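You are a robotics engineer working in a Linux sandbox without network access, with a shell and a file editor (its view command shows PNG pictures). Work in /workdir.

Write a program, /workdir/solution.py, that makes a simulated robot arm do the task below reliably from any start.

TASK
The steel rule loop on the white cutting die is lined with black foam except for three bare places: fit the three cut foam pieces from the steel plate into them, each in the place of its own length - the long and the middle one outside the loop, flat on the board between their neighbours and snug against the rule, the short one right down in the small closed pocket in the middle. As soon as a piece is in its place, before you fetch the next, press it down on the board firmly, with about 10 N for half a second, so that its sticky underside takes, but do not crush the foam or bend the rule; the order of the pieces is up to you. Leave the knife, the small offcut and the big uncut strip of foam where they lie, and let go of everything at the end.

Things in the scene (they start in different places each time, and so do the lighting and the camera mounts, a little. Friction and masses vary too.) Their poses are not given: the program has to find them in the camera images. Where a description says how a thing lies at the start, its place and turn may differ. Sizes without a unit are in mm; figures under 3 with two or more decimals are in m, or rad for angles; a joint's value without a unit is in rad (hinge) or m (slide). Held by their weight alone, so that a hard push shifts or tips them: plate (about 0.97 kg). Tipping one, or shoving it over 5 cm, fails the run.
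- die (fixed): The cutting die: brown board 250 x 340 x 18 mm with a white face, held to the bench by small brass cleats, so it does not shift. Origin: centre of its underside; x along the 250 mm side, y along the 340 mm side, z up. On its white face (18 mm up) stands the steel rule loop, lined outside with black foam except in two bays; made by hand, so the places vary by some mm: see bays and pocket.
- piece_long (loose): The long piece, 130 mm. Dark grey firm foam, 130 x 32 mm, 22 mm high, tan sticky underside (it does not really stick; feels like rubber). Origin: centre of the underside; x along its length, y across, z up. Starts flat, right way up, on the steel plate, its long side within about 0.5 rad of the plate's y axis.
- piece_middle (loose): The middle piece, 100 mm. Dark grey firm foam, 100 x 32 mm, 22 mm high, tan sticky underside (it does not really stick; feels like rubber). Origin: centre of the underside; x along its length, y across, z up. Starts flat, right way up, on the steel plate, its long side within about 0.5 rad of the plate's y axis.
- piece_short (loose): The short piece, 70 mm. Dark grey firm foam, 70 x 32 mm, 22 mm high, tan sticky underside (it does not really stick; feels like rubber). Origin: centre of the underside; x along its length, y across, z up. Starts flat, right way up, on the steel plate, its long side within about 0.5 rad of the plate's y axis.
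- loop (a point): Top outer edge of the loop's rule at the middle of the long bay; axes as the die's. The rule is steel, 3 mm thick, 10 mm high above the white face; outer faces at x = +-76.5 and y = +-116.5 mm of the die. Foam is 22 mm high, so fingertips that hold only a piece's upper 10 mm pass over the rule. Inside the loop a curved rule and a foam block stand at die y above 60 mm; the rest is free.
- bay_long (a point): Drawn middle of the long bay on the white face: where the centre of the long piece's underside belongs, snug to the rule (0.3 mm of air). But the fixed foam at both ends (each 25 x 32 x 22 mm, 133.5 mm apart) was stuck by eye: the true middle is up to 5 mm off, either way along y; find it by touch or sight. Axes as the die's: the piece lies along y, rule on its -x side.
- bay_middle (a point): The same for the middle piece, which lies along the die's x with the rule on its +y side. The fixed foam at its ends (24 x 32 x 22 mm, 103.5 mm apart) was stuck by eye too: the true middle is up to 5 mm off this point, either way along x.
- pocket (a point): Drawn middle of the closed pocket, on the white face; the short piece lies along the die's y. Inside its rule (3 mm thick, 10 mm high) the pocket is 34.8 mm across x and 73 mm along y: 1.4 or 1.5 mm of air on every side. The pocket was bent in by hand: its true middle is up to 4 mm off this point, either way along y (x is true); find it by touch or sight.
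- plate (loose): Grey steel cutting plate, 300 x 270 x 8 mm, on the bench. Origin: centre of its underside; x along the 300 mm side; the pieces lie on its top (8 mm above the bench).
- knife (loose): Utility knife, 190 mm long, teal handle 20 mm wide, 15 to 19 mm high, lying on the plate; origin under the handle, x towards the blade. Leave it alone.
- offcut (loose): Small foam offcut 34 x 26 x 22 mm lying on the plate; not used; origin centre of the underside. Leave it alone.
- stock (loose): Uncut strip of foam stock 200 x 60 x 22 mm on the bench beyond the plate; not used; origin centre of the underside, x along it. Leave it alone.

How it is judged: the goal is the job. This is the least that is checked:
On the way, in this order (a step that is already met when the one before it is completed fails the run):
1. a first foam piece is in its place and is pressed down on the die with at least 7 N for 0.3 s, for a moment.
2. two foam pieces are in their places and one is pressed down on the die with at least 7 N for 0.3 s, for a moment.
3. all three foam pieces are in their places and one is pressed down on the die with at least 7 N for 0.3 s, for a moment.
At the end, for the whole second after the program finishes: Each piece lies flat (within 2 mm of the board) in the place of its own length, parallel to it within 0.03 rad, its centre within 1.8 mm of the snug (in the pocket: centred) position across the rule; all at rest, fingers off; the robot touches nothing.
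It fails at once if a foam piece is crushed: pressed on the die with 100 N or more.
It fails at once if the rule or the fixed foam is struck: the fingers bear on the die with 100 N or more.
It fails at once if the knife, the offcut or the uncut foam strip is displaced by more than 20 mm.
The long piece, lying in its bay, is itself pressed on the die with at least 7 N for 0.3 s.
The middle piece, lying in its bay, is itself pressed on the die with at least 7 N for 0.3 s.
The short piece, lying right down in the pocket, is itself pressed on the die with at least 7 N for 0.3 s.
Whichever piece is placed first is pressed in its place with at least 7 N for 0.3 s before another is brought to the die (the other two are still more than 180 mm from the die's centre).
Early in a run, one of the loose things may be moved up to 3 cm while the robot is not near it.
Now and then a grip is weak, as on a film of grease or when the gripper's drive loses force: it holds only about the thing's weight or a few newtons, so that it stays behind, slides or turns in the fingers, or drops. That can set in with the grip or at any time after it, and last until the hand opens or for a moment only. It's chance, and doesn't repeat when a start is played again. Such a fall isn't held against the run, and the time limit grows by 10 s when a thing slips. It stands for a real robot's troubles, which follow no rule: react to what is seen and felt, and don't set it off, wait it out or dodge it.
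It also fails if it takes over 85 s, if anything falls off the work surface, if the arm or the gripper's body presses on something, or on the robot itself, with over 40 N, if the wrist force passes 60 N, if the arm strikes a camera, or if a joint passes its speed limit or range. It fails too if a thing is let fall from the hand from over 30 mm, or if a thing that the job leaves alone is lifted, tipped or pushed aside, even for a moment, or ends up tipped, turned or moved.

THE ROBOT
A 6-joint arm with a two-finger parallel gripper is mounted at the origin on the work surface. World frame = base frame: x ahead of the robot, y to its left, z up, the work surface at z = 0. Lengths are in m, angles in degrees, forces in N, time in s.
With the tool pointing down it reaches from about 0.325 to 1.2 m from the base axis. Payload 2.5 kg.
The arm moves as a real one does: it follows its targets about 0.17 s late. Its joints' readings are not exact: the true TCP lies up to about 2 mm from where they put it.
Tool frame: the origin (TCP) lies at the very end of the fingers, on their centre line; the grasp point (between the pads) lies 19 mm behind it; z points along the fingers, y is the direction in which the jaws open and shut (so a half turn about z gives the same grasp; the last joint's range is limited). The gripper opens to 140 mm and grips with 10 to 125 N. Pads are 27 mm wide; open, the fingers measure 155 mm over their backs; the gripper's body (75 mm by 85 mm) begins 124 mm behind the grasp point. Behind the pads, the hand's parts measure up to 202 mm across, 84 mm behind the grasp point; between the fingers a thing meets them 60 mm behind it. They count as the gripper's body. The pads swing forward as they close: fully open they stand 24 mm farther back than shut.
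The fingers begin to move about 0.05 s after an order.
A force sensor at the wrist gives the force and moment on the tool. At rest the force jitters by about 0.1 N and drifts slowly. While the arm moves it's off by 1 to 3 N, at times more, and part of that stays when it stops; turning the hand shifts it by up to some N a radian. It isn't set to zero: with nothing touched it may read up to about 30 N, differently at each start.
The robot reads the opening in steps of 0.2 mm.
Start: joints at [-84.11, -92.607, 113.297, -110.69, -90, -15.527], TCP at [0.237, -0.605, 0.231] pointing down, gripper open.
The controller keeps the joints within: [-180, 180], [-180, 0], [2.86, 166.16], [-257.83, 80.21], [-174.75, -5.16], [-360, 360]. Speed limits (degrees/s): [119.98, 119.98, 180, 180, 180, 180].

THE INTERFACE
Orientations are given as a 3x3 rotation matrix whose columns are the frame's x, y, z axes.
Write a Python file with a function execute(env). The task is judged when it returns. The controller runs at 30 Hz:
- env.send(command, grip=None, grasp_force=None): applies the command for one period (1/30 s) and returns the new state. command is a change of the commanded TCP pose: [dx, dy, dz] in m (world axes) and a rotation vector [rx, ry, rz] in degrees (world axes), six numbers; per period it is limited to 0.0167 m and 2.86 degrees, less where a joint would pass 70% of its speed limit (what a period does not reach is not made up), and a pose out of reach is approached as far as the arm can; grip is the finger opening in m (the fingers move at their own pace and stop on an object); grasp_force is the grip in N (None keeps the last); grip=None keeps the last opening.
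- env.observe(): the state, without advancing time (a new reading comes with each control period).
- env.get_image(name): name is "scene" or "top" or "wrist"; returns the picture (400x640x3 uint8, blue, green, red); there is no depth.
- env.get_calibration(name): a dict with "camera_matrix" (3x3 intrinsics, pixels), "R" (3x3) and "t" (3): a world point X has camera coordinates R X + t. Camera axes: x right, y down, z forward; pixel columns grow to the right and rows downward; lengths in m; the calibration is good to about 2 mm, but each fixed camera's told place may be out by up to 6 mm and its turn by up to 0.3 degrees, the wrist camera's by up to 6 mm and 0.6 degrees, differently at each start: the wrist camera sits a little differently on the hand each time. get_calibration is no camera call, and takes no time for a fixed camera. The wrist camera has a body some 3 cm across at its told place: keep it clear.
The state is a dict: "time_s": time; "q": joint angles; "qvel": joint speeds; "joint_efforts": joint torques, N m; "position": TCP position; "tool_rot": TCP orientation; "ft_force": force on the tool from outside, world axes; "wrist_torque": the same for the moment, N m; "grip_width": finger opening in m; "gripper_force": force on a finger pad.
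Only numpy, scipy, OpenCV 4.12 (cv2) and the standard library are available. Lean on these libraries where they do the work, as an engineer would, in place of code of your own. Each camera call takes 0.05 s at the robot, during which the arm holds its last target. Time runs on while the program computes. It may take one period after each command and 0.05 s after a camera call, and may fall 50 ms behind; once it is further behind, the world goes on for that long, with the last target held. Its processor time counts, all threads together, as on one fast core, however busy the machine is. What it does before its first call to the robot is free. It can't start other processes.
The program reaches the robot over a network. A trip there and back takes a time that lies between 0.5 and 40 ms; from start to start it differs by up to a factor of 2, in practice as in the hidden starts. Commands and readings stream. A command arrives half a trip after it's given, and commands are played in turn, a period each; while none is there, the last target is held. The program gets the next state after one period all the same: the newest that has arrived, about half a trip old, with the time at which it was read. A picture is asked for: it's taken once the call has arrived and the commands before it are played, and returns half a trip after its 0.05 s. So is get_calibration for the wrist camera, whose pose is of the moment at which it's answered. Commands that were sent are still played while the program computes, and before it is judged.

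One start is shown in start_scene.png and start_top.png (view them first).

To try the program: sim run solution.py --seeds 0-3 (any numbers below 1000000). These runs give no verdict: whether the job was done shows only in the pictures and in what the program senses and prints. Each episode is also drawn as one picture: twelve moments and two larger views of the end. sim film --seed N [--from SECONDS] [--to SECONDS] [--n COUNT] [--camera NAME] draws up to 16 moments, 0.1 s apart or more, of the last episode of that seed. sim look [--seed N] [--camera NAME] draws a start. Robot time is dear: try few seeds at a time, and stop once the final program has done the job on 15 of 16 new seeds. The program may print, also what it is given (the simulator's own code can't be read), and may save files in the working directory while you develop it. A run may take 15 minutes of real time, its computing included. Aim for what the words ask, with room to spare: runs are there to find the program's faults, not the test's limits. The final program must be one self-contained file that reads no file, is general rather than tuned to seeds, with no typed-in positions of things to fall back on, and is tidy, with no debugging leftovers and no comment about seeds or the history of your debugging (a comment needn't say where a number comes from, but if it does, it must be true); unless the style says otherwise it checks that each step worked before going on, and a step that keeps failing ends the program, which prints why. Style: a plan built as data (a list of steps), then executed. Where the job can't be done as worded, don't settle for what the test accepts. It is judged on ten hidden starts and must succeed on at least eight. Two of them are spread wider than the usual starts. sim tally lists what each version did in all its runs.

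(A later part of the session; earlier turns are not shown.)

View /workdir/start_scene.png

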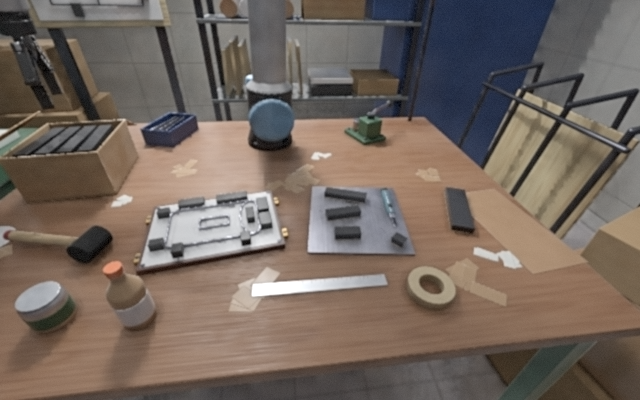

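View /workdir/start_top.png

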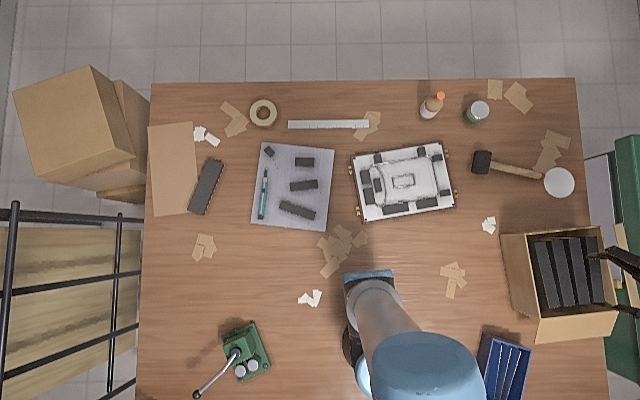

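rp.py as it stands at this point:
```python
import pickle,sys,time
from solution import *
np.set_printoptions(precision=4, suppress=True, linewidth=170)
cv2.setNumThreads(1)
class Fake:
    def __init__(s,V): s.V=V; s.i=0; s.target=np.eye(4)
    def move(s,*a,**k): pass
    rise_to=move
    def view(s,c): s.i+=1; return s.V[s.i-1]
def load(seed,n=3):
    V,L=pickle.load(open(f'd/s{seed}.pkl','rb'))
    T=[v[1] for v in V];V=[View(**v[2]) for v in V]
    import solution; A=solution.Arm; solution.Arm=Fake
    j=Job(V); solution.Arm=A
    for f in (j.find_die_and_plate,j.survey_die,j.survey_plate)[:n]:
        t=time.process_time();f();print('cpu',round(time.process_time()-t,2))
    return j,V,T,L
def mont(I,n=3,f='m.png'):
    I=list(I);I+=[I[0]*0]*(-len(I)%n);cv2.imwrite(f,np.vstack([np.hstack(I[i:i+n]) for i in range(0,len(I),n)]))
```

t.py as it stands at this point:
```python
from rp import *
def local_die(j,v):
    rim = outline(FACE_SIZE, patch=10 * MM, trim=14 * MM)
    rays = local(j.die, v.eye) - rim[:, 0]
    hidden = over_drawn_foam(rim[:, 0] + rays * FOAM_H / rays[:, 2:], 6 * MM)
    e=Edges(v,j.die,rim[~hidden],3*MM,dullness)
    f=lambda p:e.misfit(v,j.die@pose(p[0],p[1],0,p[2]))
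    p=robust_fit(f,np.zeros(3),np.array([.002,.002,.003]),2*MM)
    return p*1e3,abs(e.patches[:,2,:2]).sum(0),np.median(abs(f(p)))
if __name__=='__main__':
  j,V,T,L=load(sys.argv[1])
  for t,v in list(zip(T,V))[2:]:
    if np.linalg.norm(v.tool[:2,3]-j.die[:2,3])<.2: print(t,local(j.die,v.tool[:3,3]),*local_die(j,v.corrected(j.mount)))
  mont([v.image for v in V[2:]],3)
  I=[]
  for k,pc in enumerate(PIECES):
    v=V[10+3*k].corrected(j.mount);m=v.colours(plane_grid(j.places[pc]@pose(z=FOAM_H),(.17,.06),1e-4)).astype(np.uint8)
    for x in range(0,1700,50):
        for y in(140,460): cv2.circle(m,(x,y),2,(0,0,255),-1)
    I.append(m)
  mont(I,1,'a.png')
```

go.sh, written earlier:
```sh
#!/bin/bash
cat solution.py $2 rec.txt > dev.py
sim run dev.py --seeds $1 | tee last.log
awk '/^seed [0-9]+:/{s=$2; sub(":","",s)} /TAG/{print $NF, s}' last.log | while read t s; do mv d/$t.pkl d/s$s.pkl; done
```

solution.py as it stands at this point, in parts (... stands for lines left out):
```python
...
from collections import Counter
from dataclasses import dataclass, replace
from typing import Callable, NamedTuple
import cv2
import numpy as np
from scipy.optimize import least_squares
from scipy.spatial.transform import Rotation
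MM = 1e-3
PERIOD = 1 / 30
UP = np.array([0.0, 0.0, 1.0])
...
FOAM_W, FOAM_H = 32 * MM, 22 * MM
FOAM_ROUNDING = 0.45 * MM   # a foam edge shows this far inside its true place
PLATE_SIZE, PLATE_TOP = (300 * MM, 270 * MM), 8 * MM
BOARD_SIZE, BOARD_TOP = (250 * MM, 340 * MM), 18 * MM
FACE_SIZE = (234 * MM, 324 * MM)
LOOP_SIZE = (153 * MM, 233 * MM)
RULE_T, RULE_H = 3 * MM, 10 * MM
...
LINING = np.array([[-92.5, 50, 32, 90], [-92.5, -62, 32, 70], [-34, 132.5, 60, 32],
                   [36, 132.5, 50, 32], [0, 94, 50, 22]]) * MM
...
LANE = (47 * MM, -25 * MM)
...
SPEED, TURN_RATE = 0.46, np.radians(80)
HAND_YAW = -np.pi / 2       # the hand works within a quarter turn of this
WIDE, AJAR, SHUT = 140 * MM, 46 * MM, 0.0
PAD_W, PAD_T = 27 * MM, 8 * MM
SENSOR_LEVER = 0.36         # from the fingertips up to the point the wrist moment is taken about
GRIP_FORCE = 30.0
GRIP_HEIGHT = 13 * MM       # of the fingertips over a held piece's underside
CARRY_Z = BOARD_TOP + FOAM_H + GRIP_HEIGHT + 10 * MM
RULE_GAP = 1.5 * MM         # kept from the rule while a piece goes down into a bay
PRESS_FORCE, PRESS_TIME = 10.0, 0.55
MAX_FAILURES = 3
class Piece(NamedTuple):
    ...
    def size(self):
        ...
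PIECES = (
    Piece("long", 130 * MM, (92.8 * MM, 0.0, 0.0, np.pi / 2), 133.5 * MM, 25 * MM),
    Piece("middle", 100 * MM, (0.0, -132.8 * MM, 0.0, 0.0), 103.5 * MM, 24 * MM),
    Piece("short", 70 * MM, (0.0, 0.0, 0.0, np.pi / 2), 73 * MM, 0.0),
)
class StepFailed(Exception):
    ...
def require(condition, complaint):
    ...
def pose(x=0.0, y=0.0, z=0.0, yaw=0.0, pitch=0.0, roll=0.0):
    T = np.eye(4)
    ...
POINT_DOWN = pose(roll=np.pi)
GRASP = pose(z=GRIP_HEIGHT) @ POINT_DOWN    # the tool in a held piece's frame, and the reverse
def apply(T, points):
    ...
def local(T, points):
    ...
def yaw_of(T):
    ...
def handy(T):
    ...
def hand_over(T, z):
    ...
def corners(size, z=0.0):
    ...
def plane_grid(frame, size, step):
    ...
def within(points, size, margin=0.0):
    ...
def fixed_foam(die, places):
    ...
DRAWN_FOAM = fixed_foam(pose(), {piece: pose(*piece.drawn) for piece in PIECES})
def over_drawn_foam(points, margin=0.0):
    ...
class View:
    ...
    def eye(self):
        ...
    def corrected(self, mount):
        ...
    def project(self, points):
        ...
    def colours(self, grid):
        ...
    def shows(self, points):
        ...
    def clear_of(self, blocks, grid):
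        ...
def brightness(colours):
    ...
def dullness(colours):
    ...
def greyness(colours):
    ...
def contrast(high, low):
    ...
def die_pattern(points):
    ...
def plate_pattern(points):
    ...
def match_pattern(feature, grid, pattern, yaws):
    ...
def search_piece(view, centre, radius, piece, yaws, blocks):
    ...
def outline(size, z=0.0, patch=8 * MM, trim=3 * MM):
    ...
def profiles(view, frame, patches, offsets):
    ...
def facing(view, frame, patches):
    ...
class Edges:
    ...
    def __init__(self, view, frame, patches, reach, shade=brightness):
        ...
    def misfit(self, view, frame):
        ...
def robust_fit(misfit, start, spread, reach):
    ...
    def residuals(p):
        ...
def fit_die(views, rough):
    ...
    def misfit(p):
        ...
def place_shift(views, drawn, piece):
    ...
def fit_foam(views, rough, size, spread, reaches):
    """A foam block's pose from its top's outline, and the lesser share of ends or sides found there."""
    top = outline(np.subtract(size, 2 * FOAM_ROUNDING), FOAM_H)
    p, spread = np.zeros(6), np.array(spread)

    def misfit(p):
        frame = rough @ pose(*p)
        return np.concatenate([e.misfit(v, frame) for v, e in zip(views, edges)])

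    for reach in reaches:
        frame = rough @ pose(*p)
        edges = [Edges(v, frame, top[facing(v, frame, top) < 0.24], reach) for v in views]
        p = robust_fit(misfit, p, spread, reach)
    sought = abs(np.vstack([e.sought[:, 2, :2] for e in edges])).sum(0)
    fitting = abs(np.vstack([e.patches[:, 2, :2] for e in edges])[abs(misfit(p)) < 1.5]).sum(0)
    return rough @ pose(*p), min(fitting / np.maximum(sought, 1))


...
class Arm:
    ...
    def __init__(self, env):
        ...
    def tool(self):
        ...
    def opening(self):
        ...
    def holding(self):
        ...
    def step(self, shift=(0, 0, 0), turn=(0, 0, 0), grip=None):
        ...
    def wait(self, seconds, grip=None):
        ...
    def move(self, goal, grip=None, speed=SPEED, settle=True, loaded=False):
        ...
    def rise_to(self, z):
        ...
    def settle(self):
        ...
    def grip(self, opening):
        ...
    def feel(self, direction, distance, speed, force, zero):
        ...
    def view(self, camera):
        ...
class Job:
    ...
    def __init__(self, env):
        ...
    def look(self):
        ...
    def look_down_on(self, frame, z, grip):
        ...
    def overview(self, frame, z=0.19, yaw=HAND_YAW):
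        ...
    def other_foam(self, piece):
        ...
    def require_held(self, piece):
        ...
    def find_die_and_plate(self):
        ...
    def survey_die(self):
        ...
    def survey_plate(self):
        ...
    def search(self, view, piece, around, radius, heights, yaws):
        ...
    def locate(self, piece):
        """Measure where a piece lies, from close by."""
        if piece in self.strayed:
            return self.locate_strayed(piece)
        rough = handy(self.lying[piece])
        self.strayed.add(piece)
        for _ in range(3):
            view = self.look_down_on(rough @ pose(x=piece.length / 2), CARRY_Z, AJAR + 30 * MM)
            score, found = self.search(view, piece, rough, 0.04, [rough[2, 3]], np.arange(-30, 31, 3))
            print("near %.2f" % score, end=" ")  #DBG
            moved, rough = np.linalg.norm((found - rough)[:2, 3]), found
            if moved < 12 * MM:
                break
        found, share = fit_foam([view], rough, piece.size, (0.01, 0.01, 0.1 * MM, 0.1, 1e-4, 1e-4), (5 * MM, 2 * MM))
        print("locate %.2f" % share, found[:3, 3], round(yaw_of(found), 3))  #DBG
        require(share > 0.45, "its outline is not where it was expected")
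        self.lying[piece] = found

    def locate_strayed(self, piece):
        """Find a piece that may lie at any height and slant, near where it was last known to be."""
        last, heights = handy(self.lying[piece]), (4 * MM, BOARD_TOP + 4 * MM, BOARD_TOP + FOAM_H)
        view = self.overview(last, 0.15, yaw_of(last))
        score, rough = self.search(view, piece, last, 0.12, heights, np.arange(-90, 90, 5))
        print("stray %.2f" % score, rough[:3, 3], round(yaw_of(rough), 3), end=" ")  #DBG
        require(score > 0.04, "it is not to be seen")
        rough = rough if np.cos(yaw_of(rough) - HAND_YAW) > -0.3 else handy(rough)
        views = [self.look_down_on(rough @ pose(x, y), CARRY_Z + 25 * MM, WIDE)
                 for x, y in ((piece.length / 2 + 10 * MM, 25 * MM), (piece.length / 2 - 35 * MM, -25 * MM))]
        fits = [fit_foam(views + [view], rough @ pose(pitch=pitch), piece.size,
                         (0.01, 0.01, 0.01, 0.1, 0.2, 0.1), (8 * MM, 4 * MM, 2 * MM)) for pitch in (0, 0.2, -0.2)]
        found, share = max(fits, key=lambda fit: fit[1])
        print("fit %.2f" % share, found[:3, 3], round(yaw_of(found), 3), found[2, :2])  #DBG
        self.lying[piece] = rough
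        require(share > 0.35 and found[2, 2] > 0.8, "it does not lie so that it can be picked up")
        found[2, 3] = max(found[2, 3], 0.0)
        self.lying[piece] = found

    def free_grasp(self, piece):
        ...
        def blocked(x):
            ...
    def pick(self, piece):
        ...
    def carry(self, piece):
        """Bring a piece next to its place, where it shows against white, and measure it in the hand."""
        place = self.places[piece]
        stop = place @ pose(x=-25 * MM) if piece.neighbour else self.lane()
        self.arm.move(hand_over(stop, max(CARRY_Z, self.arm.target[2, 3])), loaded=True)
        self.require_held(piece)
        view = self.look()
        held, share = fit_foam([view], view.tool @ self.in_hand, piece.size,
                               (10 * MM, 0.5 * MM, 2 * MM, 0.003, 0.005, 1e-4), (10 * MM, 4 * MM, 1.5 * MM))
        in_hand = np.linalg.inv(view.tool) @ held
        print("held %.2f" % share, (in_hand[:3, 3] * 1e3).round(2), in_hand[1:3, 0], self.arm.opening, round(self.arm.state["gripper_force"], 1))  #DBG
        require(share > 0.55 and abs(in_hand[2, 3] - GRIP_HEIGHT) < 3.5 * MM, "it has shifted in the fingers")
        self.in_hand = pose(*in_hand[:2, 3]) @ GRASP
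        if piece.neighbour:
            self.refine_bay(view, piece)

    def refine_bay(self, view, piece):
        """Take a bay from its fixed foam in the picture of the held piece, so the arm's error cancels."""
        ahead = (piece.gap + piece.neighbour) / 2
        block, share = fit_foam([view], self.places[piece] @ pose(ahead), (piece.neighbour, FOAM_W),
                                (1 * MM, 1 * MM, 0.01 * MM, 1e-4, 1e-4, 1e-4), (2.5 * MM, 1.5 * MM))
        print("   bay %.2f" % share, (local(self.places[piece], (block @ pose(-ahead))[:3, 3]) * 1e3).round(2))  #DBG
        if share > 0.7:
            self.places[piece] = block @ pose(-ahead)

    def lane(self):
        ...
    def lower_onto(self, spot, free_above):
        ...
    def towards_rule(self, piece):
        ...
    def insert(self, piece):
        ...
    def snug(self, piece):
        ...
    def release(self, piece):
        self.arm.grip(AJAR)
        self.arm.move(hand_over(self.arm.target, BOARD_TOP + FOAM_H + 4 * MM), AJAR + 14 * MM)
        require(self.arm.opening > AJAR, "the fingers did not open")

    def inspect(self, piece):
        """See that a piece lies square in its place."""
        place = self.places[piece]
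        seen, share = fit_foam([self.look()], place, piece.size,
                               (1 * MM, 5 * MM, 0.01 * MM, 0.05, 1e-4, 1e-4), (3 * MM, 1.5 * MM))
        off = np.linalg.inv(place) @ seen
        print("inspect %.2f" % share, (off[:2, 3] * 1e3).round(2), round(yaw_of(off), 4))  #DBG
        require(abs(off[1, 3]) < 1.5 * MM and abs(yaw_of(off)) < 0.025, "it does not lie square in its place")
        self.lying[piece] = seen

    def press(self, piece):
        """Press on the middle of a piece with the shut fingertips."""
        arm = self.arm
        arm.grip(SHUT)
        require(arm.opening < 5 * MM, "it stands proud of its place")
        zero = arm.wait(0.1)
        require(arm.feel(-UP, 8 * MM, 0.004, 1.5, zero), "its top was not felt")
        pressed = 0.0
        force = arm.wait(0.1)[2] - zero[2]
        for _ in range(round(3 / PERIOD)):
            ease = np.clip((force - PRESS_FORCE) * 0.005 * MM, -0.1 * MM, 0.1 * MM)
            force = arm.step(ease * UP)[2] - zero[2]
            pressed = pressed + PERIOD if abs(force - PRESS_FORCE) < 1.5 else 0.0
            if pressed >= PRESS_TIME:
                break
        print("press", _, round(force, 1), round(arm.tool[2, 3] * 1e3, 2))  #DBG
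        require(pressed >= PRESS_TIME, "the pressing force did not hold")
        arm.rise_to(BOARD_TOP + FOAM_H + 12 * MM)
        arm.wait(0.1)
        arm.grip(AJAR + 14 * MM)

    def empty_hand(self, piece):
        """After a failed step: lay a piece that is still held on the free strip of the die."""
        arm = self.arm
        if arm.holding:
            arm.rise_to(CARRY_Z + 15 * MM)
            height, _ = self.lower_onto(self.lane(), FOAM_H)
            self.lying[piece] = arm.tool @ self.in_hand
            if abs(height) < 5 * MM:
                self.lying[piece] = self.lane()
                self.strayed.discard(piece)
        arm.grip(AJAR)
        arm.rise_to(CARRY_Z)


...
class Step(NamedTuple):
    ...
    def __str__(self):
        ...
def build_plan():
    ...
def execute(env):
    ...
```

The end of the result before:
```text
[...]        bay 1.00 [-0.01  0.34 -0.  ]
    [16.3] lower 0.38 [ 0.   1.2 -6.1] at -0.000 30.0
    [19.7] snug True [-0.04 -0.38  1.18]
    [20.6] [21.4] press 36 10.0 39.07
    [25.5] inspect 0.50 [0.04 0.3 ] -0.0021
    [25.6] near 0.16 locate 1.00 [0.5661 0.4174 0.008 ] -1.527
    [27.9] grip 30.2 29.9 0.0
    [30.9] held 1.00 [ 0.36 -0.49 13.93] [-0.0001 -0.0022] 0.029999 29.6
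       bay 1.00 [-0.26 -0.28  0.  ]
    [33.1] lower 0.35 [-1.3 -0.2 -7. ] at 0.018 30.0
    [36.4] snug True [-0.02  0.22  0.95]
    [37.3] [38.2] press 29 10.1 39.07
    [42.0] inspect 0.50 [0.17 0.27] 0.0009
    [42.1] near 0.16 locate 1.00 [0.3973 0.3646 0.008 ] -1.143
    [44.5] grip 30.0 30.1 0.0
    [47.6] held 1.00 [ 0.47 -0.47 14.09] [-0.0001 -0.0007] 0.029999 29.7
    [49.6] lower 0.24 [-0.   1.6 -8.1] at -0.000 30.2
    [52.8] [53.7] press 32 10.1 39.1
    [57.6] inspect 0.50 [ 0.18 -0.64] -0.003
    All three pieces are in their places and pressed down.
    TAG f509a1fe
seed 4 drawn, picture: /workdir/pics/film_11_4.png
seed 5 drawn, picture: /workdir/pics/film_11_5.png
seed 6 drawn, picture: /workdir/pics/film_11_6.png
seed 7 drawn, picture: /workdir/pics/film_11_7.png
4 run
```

```bash
cd /workdir; cat > ed.py <<'E'
s=open('solution.py').read()
def R(a,b):
    global s
    assert s.count(a)==1,(s.count(a),a)
    s=s.replace(a,b); open('solution.py','w').write(s)
E
python3 - <<'E'
from ed import R
R("and the lesser share of ends or sides found there","and the shares of its ends and sides found there")
R("min(fitting / np.maximum(sought, 1))","fitting / np.maximum(sought, 1)")
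R('''found, share = fit_foam([view], rough''','''found, shares = fit_foam([view], rough''')
R('''"locate %.2f" % share,''','''"locate", shares.round(2),''')
R("share > 0.45","min(shares) > 0.45")
R("found, share = max(fits, key=lambda fit: fit[1])","found, shares = max(fits, key=lambda fit: sum(fit[1]))")
R('''"fit %.2f" % share,''','''"fit", shares.round(2),''')
R("share > 0.35","min(shares) > 0.35")
R("held, share =","held, shares =");R('''"held %.2f" % share,''','''"held", shares.round(2),''');R("share > 0.55","min(shares) > 0.55")
R("\n                               (10 * MM, 0.5","\n                                (10 * MM, 0.5")
R("block, share =","block, shares =");R('''"   bay %.2f" % share,''','''"   bay", shares.round(2),''');R("if share > 0.7","if min(shares) > 0.7")
R("\n                                (1 * MM, 1 * MM","\n                                 (1 * MM, 1 * MM")
R("seen, share =","seen, shares =");R('''"inspect %.2f" % share,''','''"inspect", shares.round(2),''')
R("\n                               (1 * MM, 5 * MM","\n                                (1 * MM, 5 * MM")
R('''        require(abs(off[1, 3]) < 1.5 * MM and abs(yaw_of(off)) < 0.025, "it does not lie square in its place")''',
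'''        require(shares[1] > 0.3 and abs(off[1, 3]) < 1.6 * MM and abs(yaw_of(off)) < 0.025,
                "it does not lie square in its place")''')
R('''        self.arm.grip(AJAR)
        self.arm.move(''','''        self.arm.grip(AJAR)
        self.in_hand = None
        self.arm.move(''')
R('''        if arm.holding:
            arm.rise''','''        if self.in_hand is not None and arm.holding:
            arm.rise''')
R('''        arm.grip(AJAR)
        arm.rise_to(CARRY_Z)''','''        arm.grip(AJAR)
        self.in_hand = None
        arm.rise_to(CARRY_Z)''')
R('''        pressed = 0.0
''','''        require(arm.tool[2, 3] < BOARD_TOP + FOAM_H + 2 * MM, "it stands proud of its place")
        pressed = 0.0
''')
R('''5 * MM, "it stands proud of its place")''','''5 * MM, "it stands up between the fingers")''')
E
cat > drop.txt <<'E'


import json
_s0 = Arm.step
_pick0 = Job.pick
def pick(self, piece):
    if not hasattr(self, '_cfg'):
        c = json.load(open('drop.json')); self._cfg = c[int(self.plate[0, 3] / .006 + self.plate[1, 3] / .006 + .5) % len(c)]
    a = self._cfg.pop(piece.name, None)
    self.arm._d = dict(after=a, t0=None, k=0) if a else None
    return _pick0(self, piece)
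Job.pick = pick
def _step(self, shift=(0,0,0), turn=(0,0,0), grip=None):
    d = getattr(self, '_d', None)
    if d:
        h = self.state['gripper_force'] > 8 and self.holding
        if h and d['t0'] is None: d['t0'] = self.state['time_s']
        if d['k'] == 0 and h and self.state['time_s'] - d['t0'] > d['after']:
            d['k'] = 1; print('INJECT', self.state['time_s'], self.state['position'])
        if 1 <= d['k'] <= 5:
            grip = 0.035 if d['k'] < 5 else 0.0; d['k'] += 1
    return _s0(self, shift, turn, grip)
Arm.step = _step
E
echo '[{"long":1.75,"middle":1.6}]' > drop.json; ./go.sh 8 drop.txt;  echo '[{"long":2.6,"short":1.8}]' > drop.json; ./go.sh 9 drop.txt
```

View /workdir/pics/film_11_4.png

```text
seed 8: stopped at 105.01 s: out of time (105.01 s, 1.36 s of it while the program computed)
  peaks (forces smoothed over 0.04 s; joint_speed as a share of its limit): {'wrist_N': 12.08, 'joint_speed': 0.49}
  printed:
    [0.0] die 102.3 0.576 -0.114 0.42 plate 0.91 0.420 0.342 -0.10
    [0.1] fit [ 0.5772 -0.1108  0.018 ] 0.3989 [-0.0009  0.0015] [-0.4  0.8  1.1 -3.3  1.1 -4.1  1.1] 1.0 long 1.0 (0.55) middle 1.2 (0.60) short -1.2 (0.08) 
    [7.6] long 0.18 [0.4137 0.3141] 1.78 middle 0.19 [0.3265 0.3249] 1.22 short 0.23 [0.502 0.308] 1.57 
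    [9.6] near 0.18 locate [1. 1.] [0.414 0.313 0.008] -1.398
    [10.9] grip 30.0 30.1 0.0
    [13.9] INJECT 15.075 [ 0.6283 -0.0119  0.0634]
    carry (long piece) failed: it is not in the fingers
    [15.9] stray 0.10 [ 0.6561 -0.0578  0.004 ] -1.085 fit [1.   0.72] [ 0.6539 -0.0549  0.0292] -1.167 [-0.2    -0.0368]
    [19.3] grip 30.2 29.8 0.0
    pick (long piece) failed: it is not in the fingers
    [23.0] stray 0.10 [ 0.6562 -0.063   0.04  ] -1.079 fit [1.   0.79] [ 0.6542 -0.0552  0.029 ] -1.17 [-0.2027 -0.026 ]
    [26.2] grip 30.2 30.0 0.0
    pick (long piece) failed: it is not in the fingers
    [29.8] stray 0.10 [ 0.6556 -0.0616  0.04  ] -1.083 fit [1.   0.82] [ 0.6541 -0.0553  0.0291] -1.176 [-0.2019 -0.0287]
    [33.0] grip 30.2 29.9 0.0
    [36.3] held [1. 1.] [ 0.6  -0.44 12.23] [-0.0005 -0.0025] 0.030228 29.6
       bay [1.   0.75] [-0.65 -0.07 -0.  ]
    [37.3] lower -1.33 [-1.   0.9 -7.7] at -0.015 30.1
    [41.3] snug True [-0.02 -0.94  0.7 ]
    [42.4] [43.2] press 33 10.1 39.07
    [47.2] inspect [0.5  0.87] [0.72 0.15] -0.0
    [47.3] near 0.21 locate [0.83 1.  ] [0.3295 0.3237 0.008 ] -1.937
    [49.5] grip 30.0 30.3 0.0
    [52.5] INJECT 53.5583 [0.4924 0.0498 0.0633]
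    carry (middle piece) failed: it is not in the fingers
    [54.2] stray 0.10 [ 0.5468 -0.0294  0.04  ] -2.321 fit [0.83 0.93] [ 0.5404 -0.0326  0.0383] -2.339 [-0.0094 -0.0136]
    [57.7] grip 30.2 30.2 0.0
    [60.8] held [1. 1.] [ 0.96 -0.62 11.56] [-0.0001 -0.0008] 0.030228 29.8
       bay [1. 1.] [-0.01  0.98  0.  ]
    [62.1] lower -1.04 [ 0.5  0.4 -4.8] at -0.035 30.2
    [65.9] snug True [-0.01 -0.45  0.7 ]
    [66.8] [67.6] press 36 9.8 39.06
    [71.7] inspect [0.5  0.79] [-0.52  0.25] 0.0001
    [71.8] near 0.20 locate [1. 1.] [0.504  0.3068 0.008 ] -1.55
    [74.1] grip 30.0 30.1 0.0
    [77.2] held [1. 1.] [ 0.67 -0.39 13.53] [-0.0001 -0.0012] 0.029999 29.7
    [79.0] lower 9.50 [ -0.3  -0.3 -10.4] at -0.041 30.4
    insert (short piece) failed: it caught 9 mm above the board
    lower 0.37 [-1.1  0.3 -5.9] at 0.044 30.2
    [85.4] near 0.22 locate [1. 1.] [ 0.6304 -0.115   0.0179] -1.18
    [86.2] grip 30.0 30.1 0.0
    [89.3] held [1. 1.] [ 0.74 -0.4  13.51] [-0.0001 -0.0012] 0.029999 29.7
    [89.8] lower 9.07 [  0.5  -0.1 -11.2] at -0.039 30.5
    insert (short piece) failed: it caught 9 mm above the board
    lower 0.51 [-0.9  0.3 -5.2] at 0.034 30.3
    [96.1] near 0.23 locate [1. 1.] [ 0.6304 -0.1149  0.0179] -1.18
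    [97.1] grip 30.0 30.1 0.0
    [100.2] held [1. 1.] [ 0.65 -0.38 13.71] [-0.0003 -0.0013] 0.029999 29.7
    [100.7] lower 8.97 [  0.2  -1.4 -10.1] at -0.044 30.4
    insert (short piece) failed: it caught 9 mm above the board
seed 8 drawn, picture: /workdir/pics/film_12_8.png
1 run
seed 9: ran (76.33 s, 1.05 s of it while the program computed)
  peaks (forces smoothed over 0.04 s; joint_speed as a share of its limit): {'wrist_N': 10.55, 'joint_speed': 0.56}
  printed:
    [0.0] die 91.9 0.558 -0.252 0.42 plate 0.94 0.576 0.228 -0.38
    [0.1] fit [ 0.5536 -0.2569  0.018 ] 0.3824 [-0.0001  0.0014] [  4.    0.7   0.3 -10.2  -0.3   4.3   1.6] 1.0 long -3.7 (0.26) middle -3.8 (0.46) short 3.4 (0.19) 
    [7.5] long 0.15 [0.5686 0.1973] 1.01 middle 0.16 [0.4801 0.2213] 1.43 short 0.19 [0.6493 0.1587] 1.5 
    [9.5] near 0.15 locate [1. 1.] [0.5683 0.1972 0.008 ] -2.09
    [11.0] grip 30.0 30.1 0.0
    [14.0] held [0.83 1.  ] [ 0.15 -0.54 13.65] [-0.0006 -0.0017] 0.029999 29.7
       bay [1. 1.] [-0.65 -0.18 -0.  ]
    [15.7] INJECT 16.0333 [ 0.6328 -0.2045  0.063 ]
    insert (long piece) failed: it is not in the fingers
    [16.8] stray 0.11 [ 0.6435 -0.2171  0.004 ] -1.101 fit [0.83 0.98] [ 0.6416 -0.2168  0.0156] -1.131 [ 0.0087 -0.0164]
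    [20.3] grip 30.2 30.5 0.0
    [23.5] held [1. 1.] [-0.01 -0.46 11.31] [0.0006 0.0004] 0.031602 6.9
       bay [0.83 1.  ] [-0.28  0.05  0.  ]
    [24.3] [28.3] snug True [ 0.08 -0.82  0.77]
    [29.3] [30.1] press 33 10.0 39.05
    [34.1] inspect [0.5 1. ] [0.12 0.01] 0.0014
    [34.2] near 0.19 locate [1. 1.] [0.4785 0.2187 0.008 ] -1.727
    [36.3] grip 30.0 30.2 0.0
    [39.4] held [1. 1.] [ 0.57 -0.52 13.22] [-0.0003 -0.0021] 0.029999 29.8
       bay [1.   0.75] [0.06 1.14 0.  ]
    [41.6] lower 0.42 [ 0.5  0.7 -6.2] at 0.002 30.1
    [45.0] snug True [ 0.03 -0.54  1.23]
    [45.9] [46.9] press 39 9.8 39.04
    [51.0] inspect [0.5  0.83] [-0.19  0.12] 0.0028
    [51.1] near 0.17 locate [1. 1.] [0.6511 0.1582 0.008 ] -1.618
    [53.5] grip 30.0 30.0 0.0
    [56.6] INJECT 57.8333 [ 0.6095 -0.2419  0.0631]
    carry (short piece) failed: it is not in the fingers
    [58.6] stray 0.26 [ 0.5998 -0.2565  0.004 ] -1.189 fit [0.94 0.96] [ 0.5991 -0.2613  0.0169] -1.191 [-0.0227 -0.0446]
    [62.0] grip 30.2 30.2 0.0
    [65.3] held [1. 1.] [ 0.22 -0.34 14.01] [-0.0002 -0.0012] 0.030228 29.7
    [66.0] lower 0.23 [-1.1  1.1 -6.2] at -0.043 30.1
    [69.3] [70.2] press 30 10.1 39.07
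    [74.1] inspect [0.67 0.94] [0.9  0.94] -0.0028
    All three pieces are in their places and pressed down.
    TAG acceeb76
seed 9 drawn, picture: /workdir/pics/film_13_9.png
1 run
```

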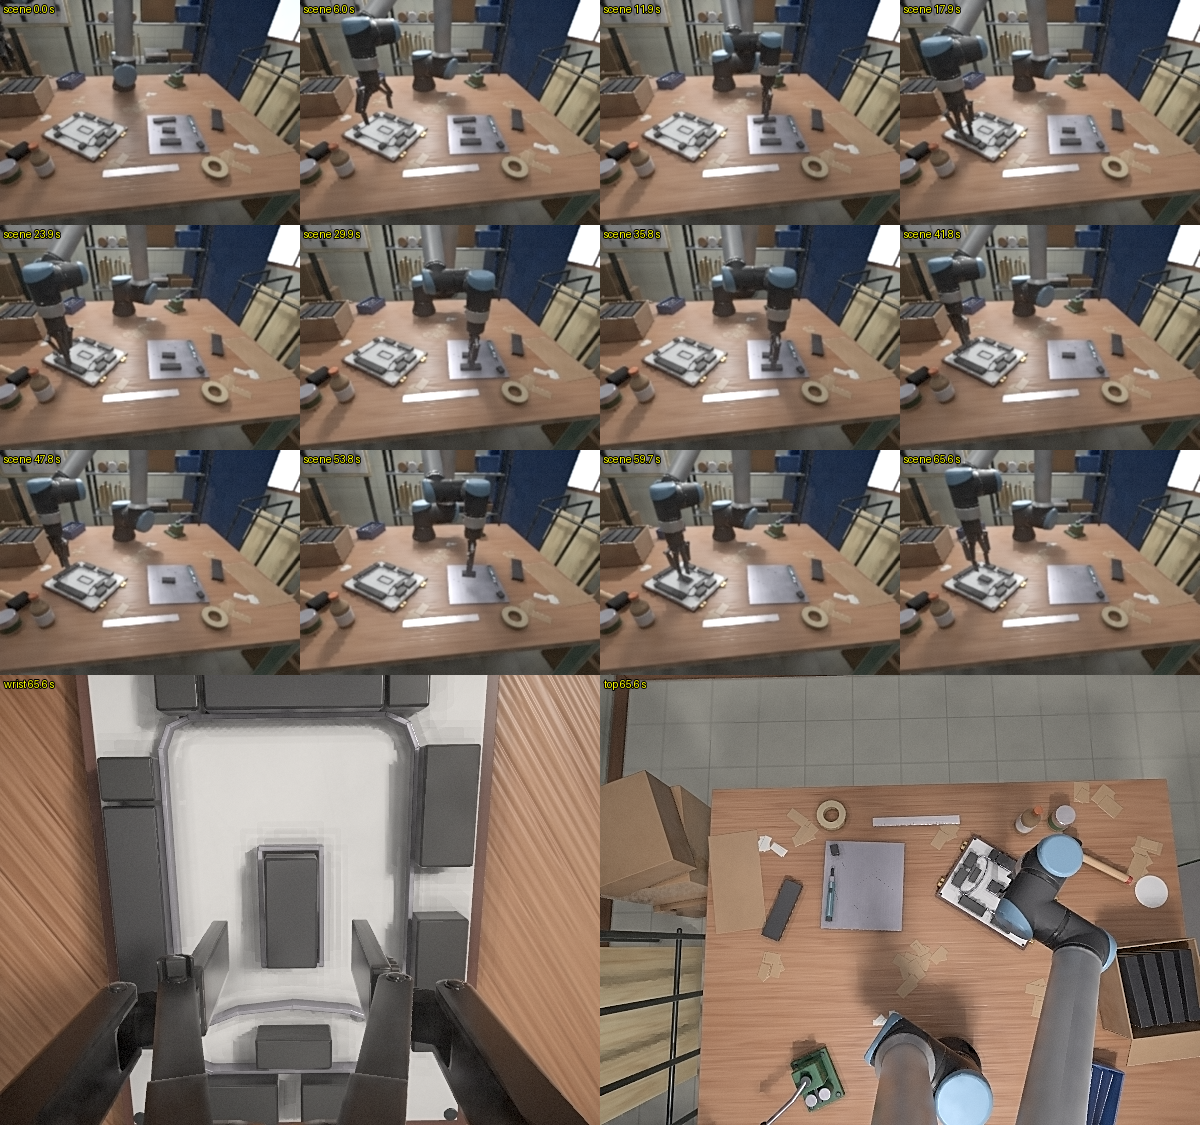

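```bash
cd /workdir; sed -i 's/except Exception: print/except BaseException: print/' rec.txt; printf '\n\n_bp = build_plan\ndef build_plan(): return _bp()[:3]\n' > sv.txt; ./go.sh 8 sv.txt | grep fit; ./go.sh 10-17 sv.txt | grep -E 'fit|long|die|fail'; cat > t.py <<'E'
from rp import *
import io,contextlib
rows=[]
for s in sys.argv[1:]:
    with contextlib.redirect_stdout(io.StringIO()): j,V,T,L=load(s,2)
    I=[]
    for v in V[2:7]:
        m=v.corrected(j.mount).colours(plane_grid(j.places[PIECES[2]]@pose(z=RULE_H),(.1,.05),2.7e-4)).astype(np.uint8)
        for x in (-39.5,-36.5,36.5,39.5): cv2.line(m,(round(185+x/.27),0),(round(185+x/.27),14),(0,0,255))
        I.append(m)
    cv2.putText(I[0],s,(160,100),0,1,(0,0,255),2);rows+=I
mont(rows,5)
E
python3 t.py 8 4 10 11 12 13 14 15 16 17
```

View /workdir/m.png

```text
    [0.1] fit [ 0.5772 -0.1108  0.018 ] 0.3989 [-0.001   0.0019] [-0.4  0.9  1.1 -3.4  1.1 -4.1  1. ] 1.0 long 1.0 (0.56) middle 1.2 (0.61) short -1.2 (0.08) 
    [0.0] die 100.4 0.528 -0.066 -0.49 plate 0.92 0.564 0.336 -0.10
    [0.1] fit [ 0.5335 -0.0678  0.018 ] -0.4962 [-0.0011  0.0012] [ -1.2   2.    5.4 -12.8  -7.   -2.2   0. ] 1.0 long 3.2 (0.52) middle 3.2 (0.59) short 1.3 (0.12) 
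    [7.7] long 0.20 [0.481  0.3078] 1.29 middle 0.19 [0.5746 0.2961] 1.43 short 0.21 [0.6575 0.2854] 1.36 
    [0.0] die 107.3 0.486 -0.180 -0.63 plate 0.96 0.366 0.378 0.31
    [0.1] fit [ 0.493 -0.179  0.018] -0.6632 [-0.0015  0.002 ] [ 2.9  4.   5.  -5.   5.  -2.2  0.5] 1.0 long -3.9 (0.55) middle -3.2 (0.62) short 0.1 (0.26) 
    [7.5] long 0.18 [0.4767 0.367 ] 2.13 middle 0.23 [0.2976 0.3246] 1.78 short 0.24 [0.3827 0.3481] 2.2 
    [0.0] die 100.1 0.546 -0.108 -0.49 plate 0.95 0.480 0.378 0.17
    [0.1] fit [ 0.5463 -0.1161  0.018 ] -0.4556 [-0.0018  0.0008] [ 2.7 -1.5 -2.2 -8.8 -8.3 -3.3  0.9] 1.0 long 2.6 (0.49) middle -3.4 (0.63) short 0.0 (0.21) 
    [7.7] long 0.21 [0.4012 0.3263] 1.85 middle 0.20 [0.5771 0.3612] 1.5 short 0.23 [0.4916 0.3548] 1.64 
    [0.0] die 97.8 0.600 -0.120 -0.35 plate 0.70 0.510 0.360 -0.03
    [0.1] fit [ 0.5973 -0.1248  0.018 ] -0.3409 [-0.001   0.0013] [ 4.7  1.  -0.8 -8.4  1.7  3.4  0.7] 1.0 long -4.0 (0.36) middle -4.3 (0.58) short -2.6 (0.27) 
    [7.7] long 0.18 [0.5057 0.3302] 1.36 middle 0.21 [0.5978 0.308 ] 1.64 short 0.19 [0.4081 0.3308] 1.85 
    [0.0] die 107.8 0.474 -0.036 0.49 plate 0.90 0.426 0.402 0.03
    [0.1] fit [ 0.474  -0.0412  0.018 ] 0.4992 [-0.0017  0.0019] [ 4.1  2.3  1.8 -9.3 -7.  -0.5  1.9] 1.0 long -0.3 (0.35) middle -1.7 (0.51) short 4.0 (0.12) 
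    [7.8] long 0.18 [0.342 0.37 ] 1.57 middle 0.14 [0.5125 0.3616] 1.71 short 0.18 [0.4365 0.365 ] 1.36 
    [0.0] die 88.0 0.624 -0.036 -0.63 plate 0.92 0.486 0.372 0.10
    [0.1] fit [ 0.6268 -0.0378  0.018 ] -0.643 [-0.0023  0.002 ] [ -2.7  -1.6  -1.9  -9.2  -6.6 -11.1   0.1] 1.0 long 3.2 (0.51) middle -1.1 (0.53) short -2.3 (0.05) 
    [8.1] long 0.23 [0.494 0.342] 1.57 middle 0.23 [0.3965 0.3359] 1.85 short 0.17 [0.5856 0.3479] 1.43 
    [0.0] die 98.2 0.486 -0.156 -0.21 plate 0.97 0.546 0.282 -0.10
    [0.1] fit [ 0.4924 -0.1495  0.018 ] -0.2176 [-0.0002  0.0005] [ 1.   3.1 -0.2 -6.2 -1.1 -4.5  0.9] 0.99 long 4.4 (0.43) middle 3.4 (0.53) short -1.2 (0.21) 
    [7.5] long 0.24 [0.6393 0.2507] 1.71 middle 0.19 [0.4544 0.2643] 1.22 short 0.20 [0.5477 0.2581] 1.64 
    [0.0] die 92.3 0.462 -0.222 -0.21 plate 0.77 0.486 0.336 0.03
    [0.1] fit [ 0.4671 -0.2241  0.018 ] -0.1908 [0.0004 0.0004] [ 1.2 -2.5 -2.7 -3.2 -0.6 -1.   1.2] 0.98 long 1.1 (0.57) middle 1.2 (0.57) short -0.9 (0.21) 
    [7.5] long 0.20 [0.4985 0.2959] 1.43 middle 0.22 [0.4078 0.282 ] 1.92 short 0.19 [0.5895 0.2967] 1.5
```

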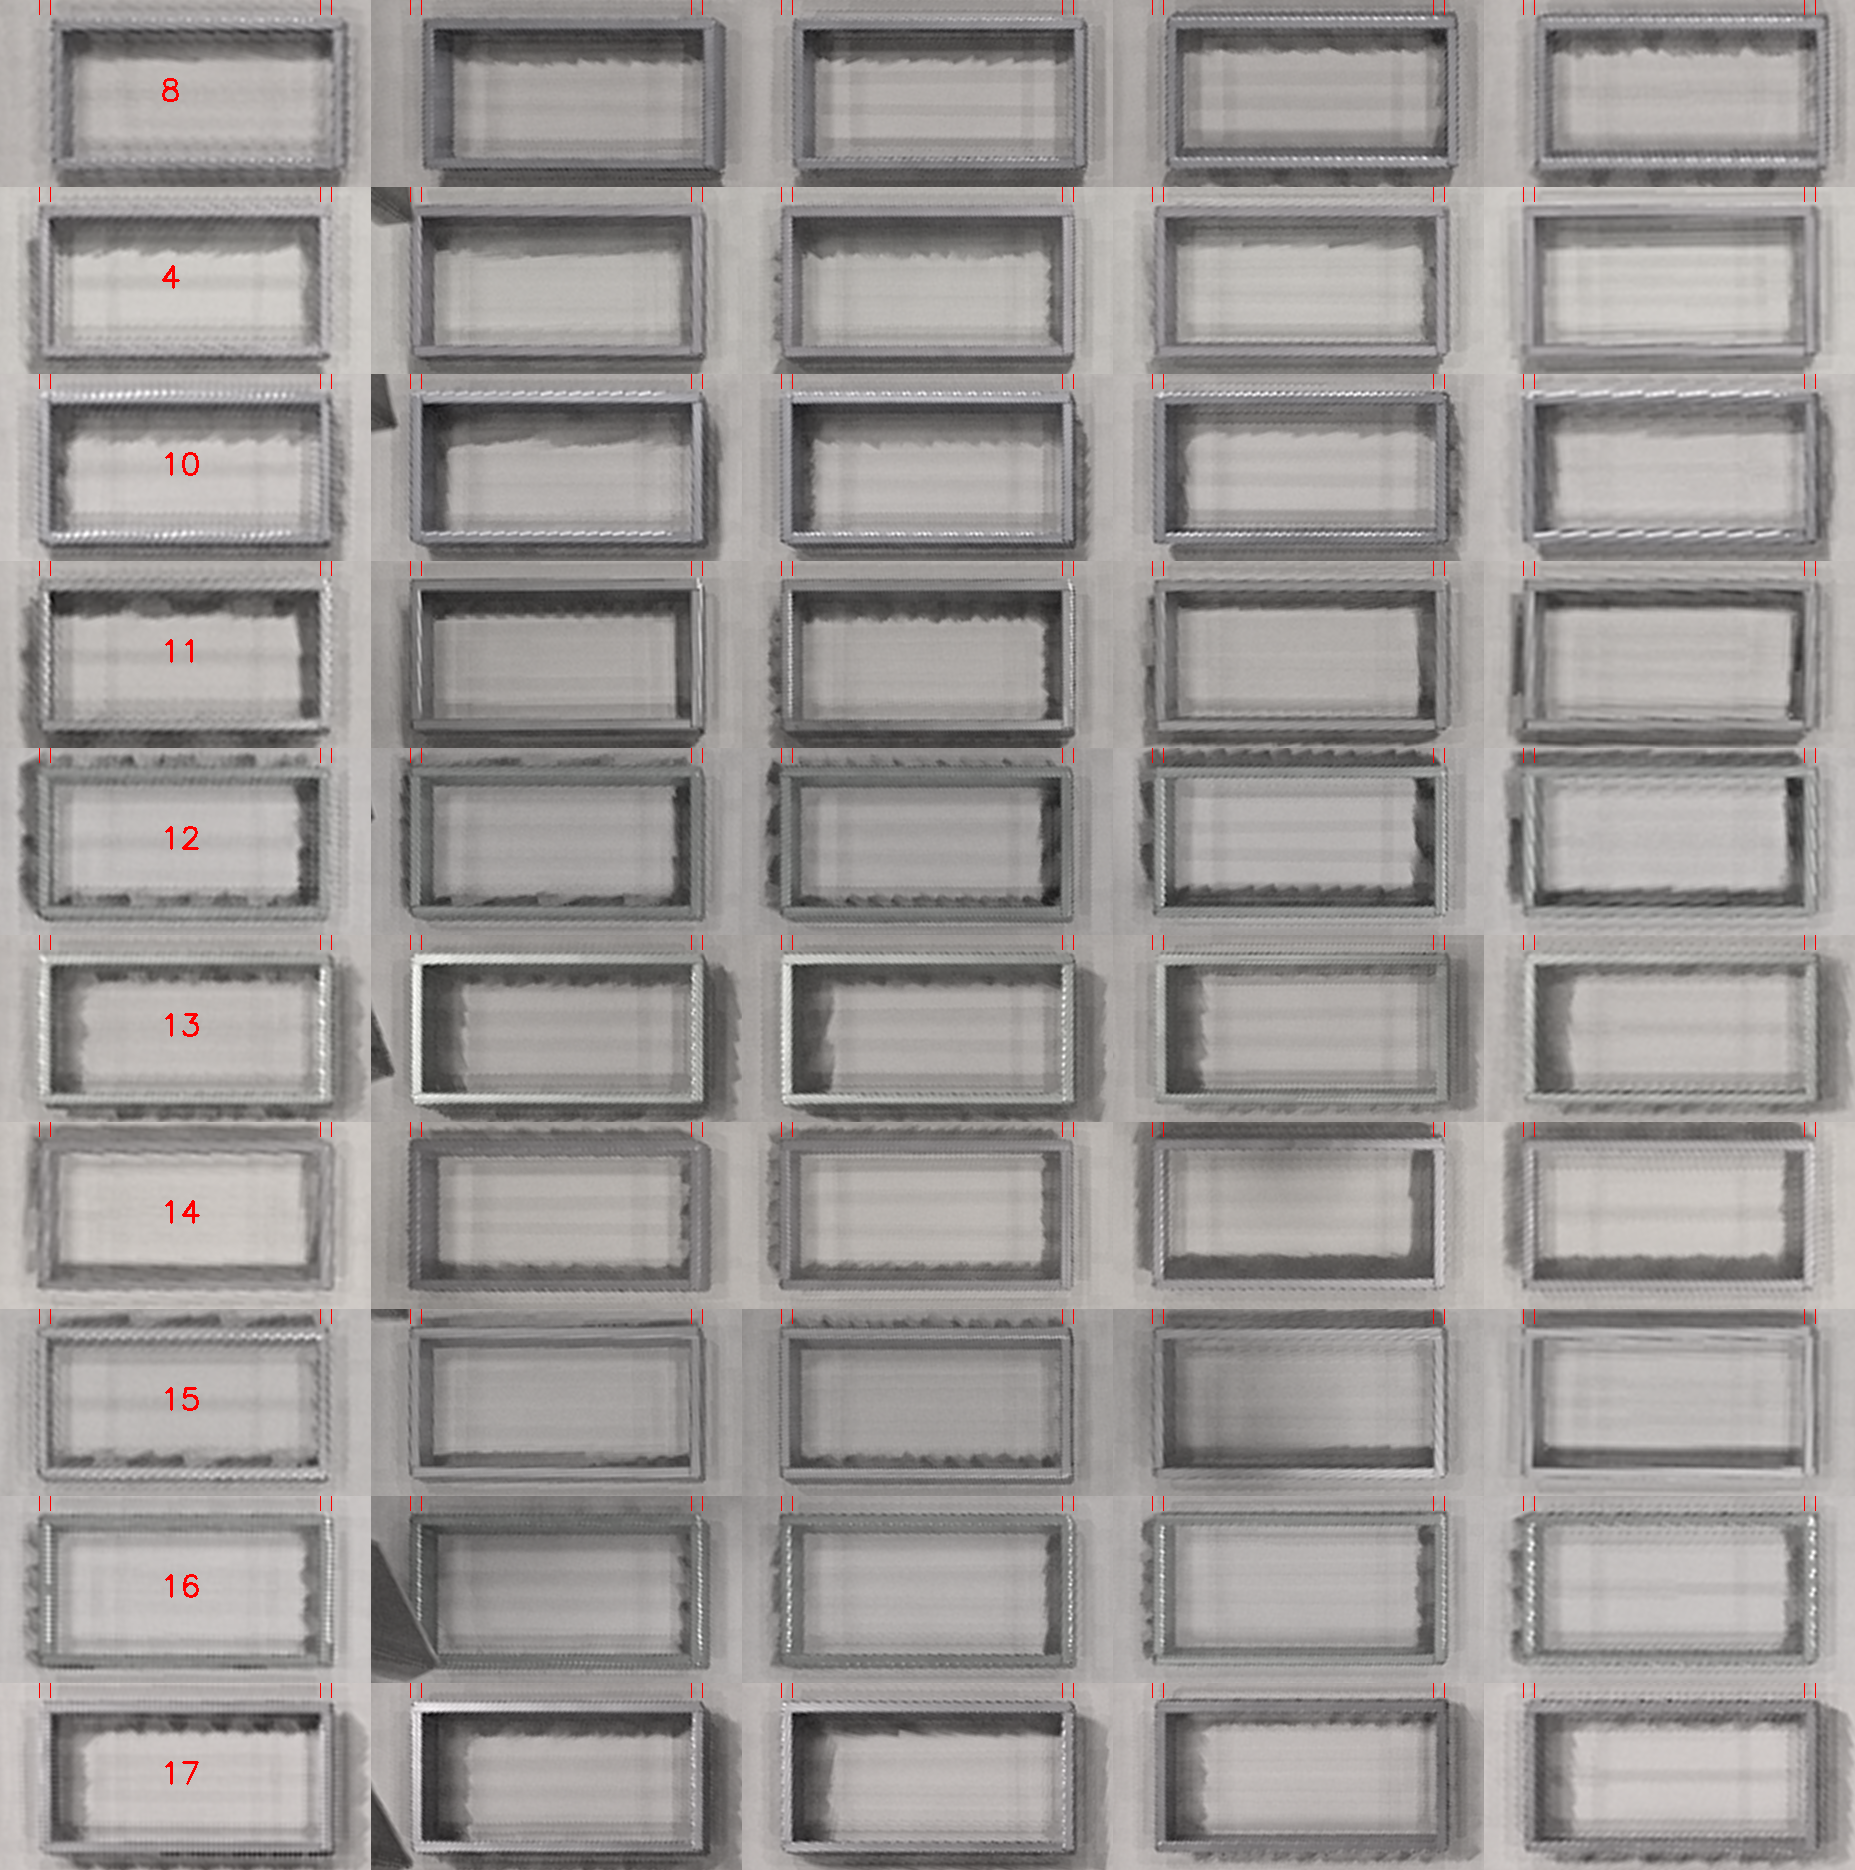

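```bash
cd /workdir; cat > t.py <<'E'
from rp import *
import io,contextlib,os
from scipy.ndimage import gaussian_filter1d as gf, maximum_filter1d as mf
S='x 4 5 6 7 8 9 10 11 12 13 14 15 16 17'.split()
pc=PIECES[2];lag=4
sh=np.arange(-60-lag,61+lag)*1e-4
P=np.array([[[e*x*MM,0,z],[0,12*MM,0],[e*o,0,0]] for z in (RULE_H,0) for e in(1,-1) for x,o in((36.5,-1),(39.5,1))])
for s in S:
    with contextlib.redirect_stdout(io.StringIO()): j,V,T,L=load(s,2)
    d=handy(j.die@pose(*pc.drawn));C=[];W=[]
    for v in V[2:7]:
        v=v.corrected(j.mount);c=profiles(v,d,P,sh);C.append([a[::int(o)] for a,o in zip(c,P[:,2,0])]);W.append((P[:,0,2]>0)|(facing(v,d,P)>0))
    C=np.array(C);W=np.array(W)[...,None];lv=brightness(C);G=abs(lv[...,2*lag:]-lv[...,:-2*lag])
    ch=C/C.sum(-1,keepdims=True);Gc=np.linalg.norm(ch[:,:,2*lag:]-ch[:,:,:-2*lag],axis=-1)
    red=ch[...,2];Gr=(red[...,2*lag:]-red[...,:-2*lag])*P[:,2,0][:,None]
    sc=dict(abs=G[:,:4].mean((0,1)),sqrt=(np.sqrt(G)*W).mean((0,1))**2,geo=np.exp(np.log(gf(G[:,:4].mean(0),2)+.005).mean(0)),
      geoall=np.exp((np.log(gf(G,2)+.01)*W).sum((0,1))/W.sum()),red=gf(Gr[:,:4].mean((0,1)),3))
    x=sh[lag:-lag]*1e3
    print(s,'old %.1f'%(local(d,j.places[pc][:3,3])[0]*1e3),*['| %s %5.1f %.3f r=%.2f'%(k,x[a.argmax()],a.max(),a[abs(x-x[a.argmax()])>1.4].max()/a.max()) for k,a in sc.items()])
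E
python3 t.py
```

```text
x old -0.3 | abs  -0.3 0.245 r=0.97 | sqrt  -0.1 0.101 r=0.68 | geo  -0.1 0.182 r=0.85 | geoall  -0.1 0.154 r=0.66 | red   0.0 0.001 r=0.43
4 old 0.2 | abs   0.3 0.182 r=0.77 | sqrt   0.1 0.100 r=0.61 | geo   0.3 0.167 r=0.71 | geoall   0.2 0.171 r=0.61 | red   0.1 0.001 r=0.34
5 old 2.1 | abs   2.3 0.276 r=0.95 | sqrt   2.3 0.108 r=0.70 | geo   2.4 0.217 r=0.88 | geoall   2.4 0.174 r=0.67 | red   2.3 0.002 r=0.18
6 old -2.8 | abs  -3.0 0.242 r=0.96 | sqrt  -2.7 0.112 r=0.70 | geo  -2.7 0.204 r=0.84 | geoall  -2.8 0.191 r=0.65 | red  -2.7 0.001 r=0.27
7 old 2.0 | abs   1.8 0.311 r=0.88 | sqrt   1.8 0.129 r=0.67 | geo   1.7 0.244 r=0.77 | geoall   1.8 0.195 r=0.67 | red   2.2 0.001 r=0.23
8 old -1.2 | abs   2.4 0.159 r=0.79 | sqrt   2.0 0.091 r=0.48 | geo   2.3 0.154 r=0.77 | geoall   2.0 0.168 r=0.46 | red   2.5 0.001 r=0.58
9 old 3.4 | abs   3.4 0.216 r=0.65 | sqrt   3.5 0.091 r=0.48 | geo   3.4 0.172 r=0.61 | geoall   3.5 0.148 r=0.49 | red   3.5 0.001 r=0.34
10 old 1.3 | abs   1.2 0.239 r=0.93 | sqrt   4.2 0.101 r=0.97 | geo   1.2 0.196 r=0.85 | geoall   1.2 0.164 r=0.98 | red   1.9 0.001 r=0.47
11 old 0.1 | abs   0.1 0.278 r=0.69 | sqrt   0.0 0.132 r=0.61 | geo   0.1 0.242 r=0.65 | geoall   0.1 0.214 r=0.63 | red   0.1 0.002 r=0.24
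12 old 0.0 | abs   0.0 0.260 r=0.89 | sqrt  -0.2 0.113 r=0.81 | geo   0.0 0.243 r=0.85 | geoall  -0.2 0.215 r=0.75 | red  -0.4 0.001 r=0.42
13 old -2.6 | abs  -2.5 0.310 r=0.82 | sqrt  -2.5 0.112 r=0.64 | geo  -2.5 0.254 r=0.56 | geoall  -2.5 0.164 r=0.60 | red  -2.5 0.002 r=0.28
14 old 4.0 | abs   3.9 0.181 r=0.75 | sqrt   3.8 0.085 r=0.64 | geo   3.9 0.163 r=0.72 | geoall   3.7 0.147 r=0.64 | red   4.1 0.001 r=0.27
15 old -2.3 | abs  -3.0 0.178 r=0.84 | sqrt  -3.0 0.096 r=0.54 | geo  -2.9 0.164 r=0.75 | geoall  -2.9 0.170 r=0.52 | red  -2.3 0.001 r=0.51
16 old -1.2 | abs  -1.3 0.237 r=0.88 | sqrt  -1.4 0.108 r=0.59 | geo  -1.3 0.191 r=0.77 | geoall  -1.4 0.176 r=0.62 | red  -1.3 0.001 r=0.51
17 old -0.9 | abs  -0.8 0.280 r=0.98 | sqrt  -0.8 0.118 r=0.67 | geo  -0.6 0.214 r=0.92 | geoall  -0.7 0.183 r=0.67 | red  -0.8 0.002 r=0.25
```

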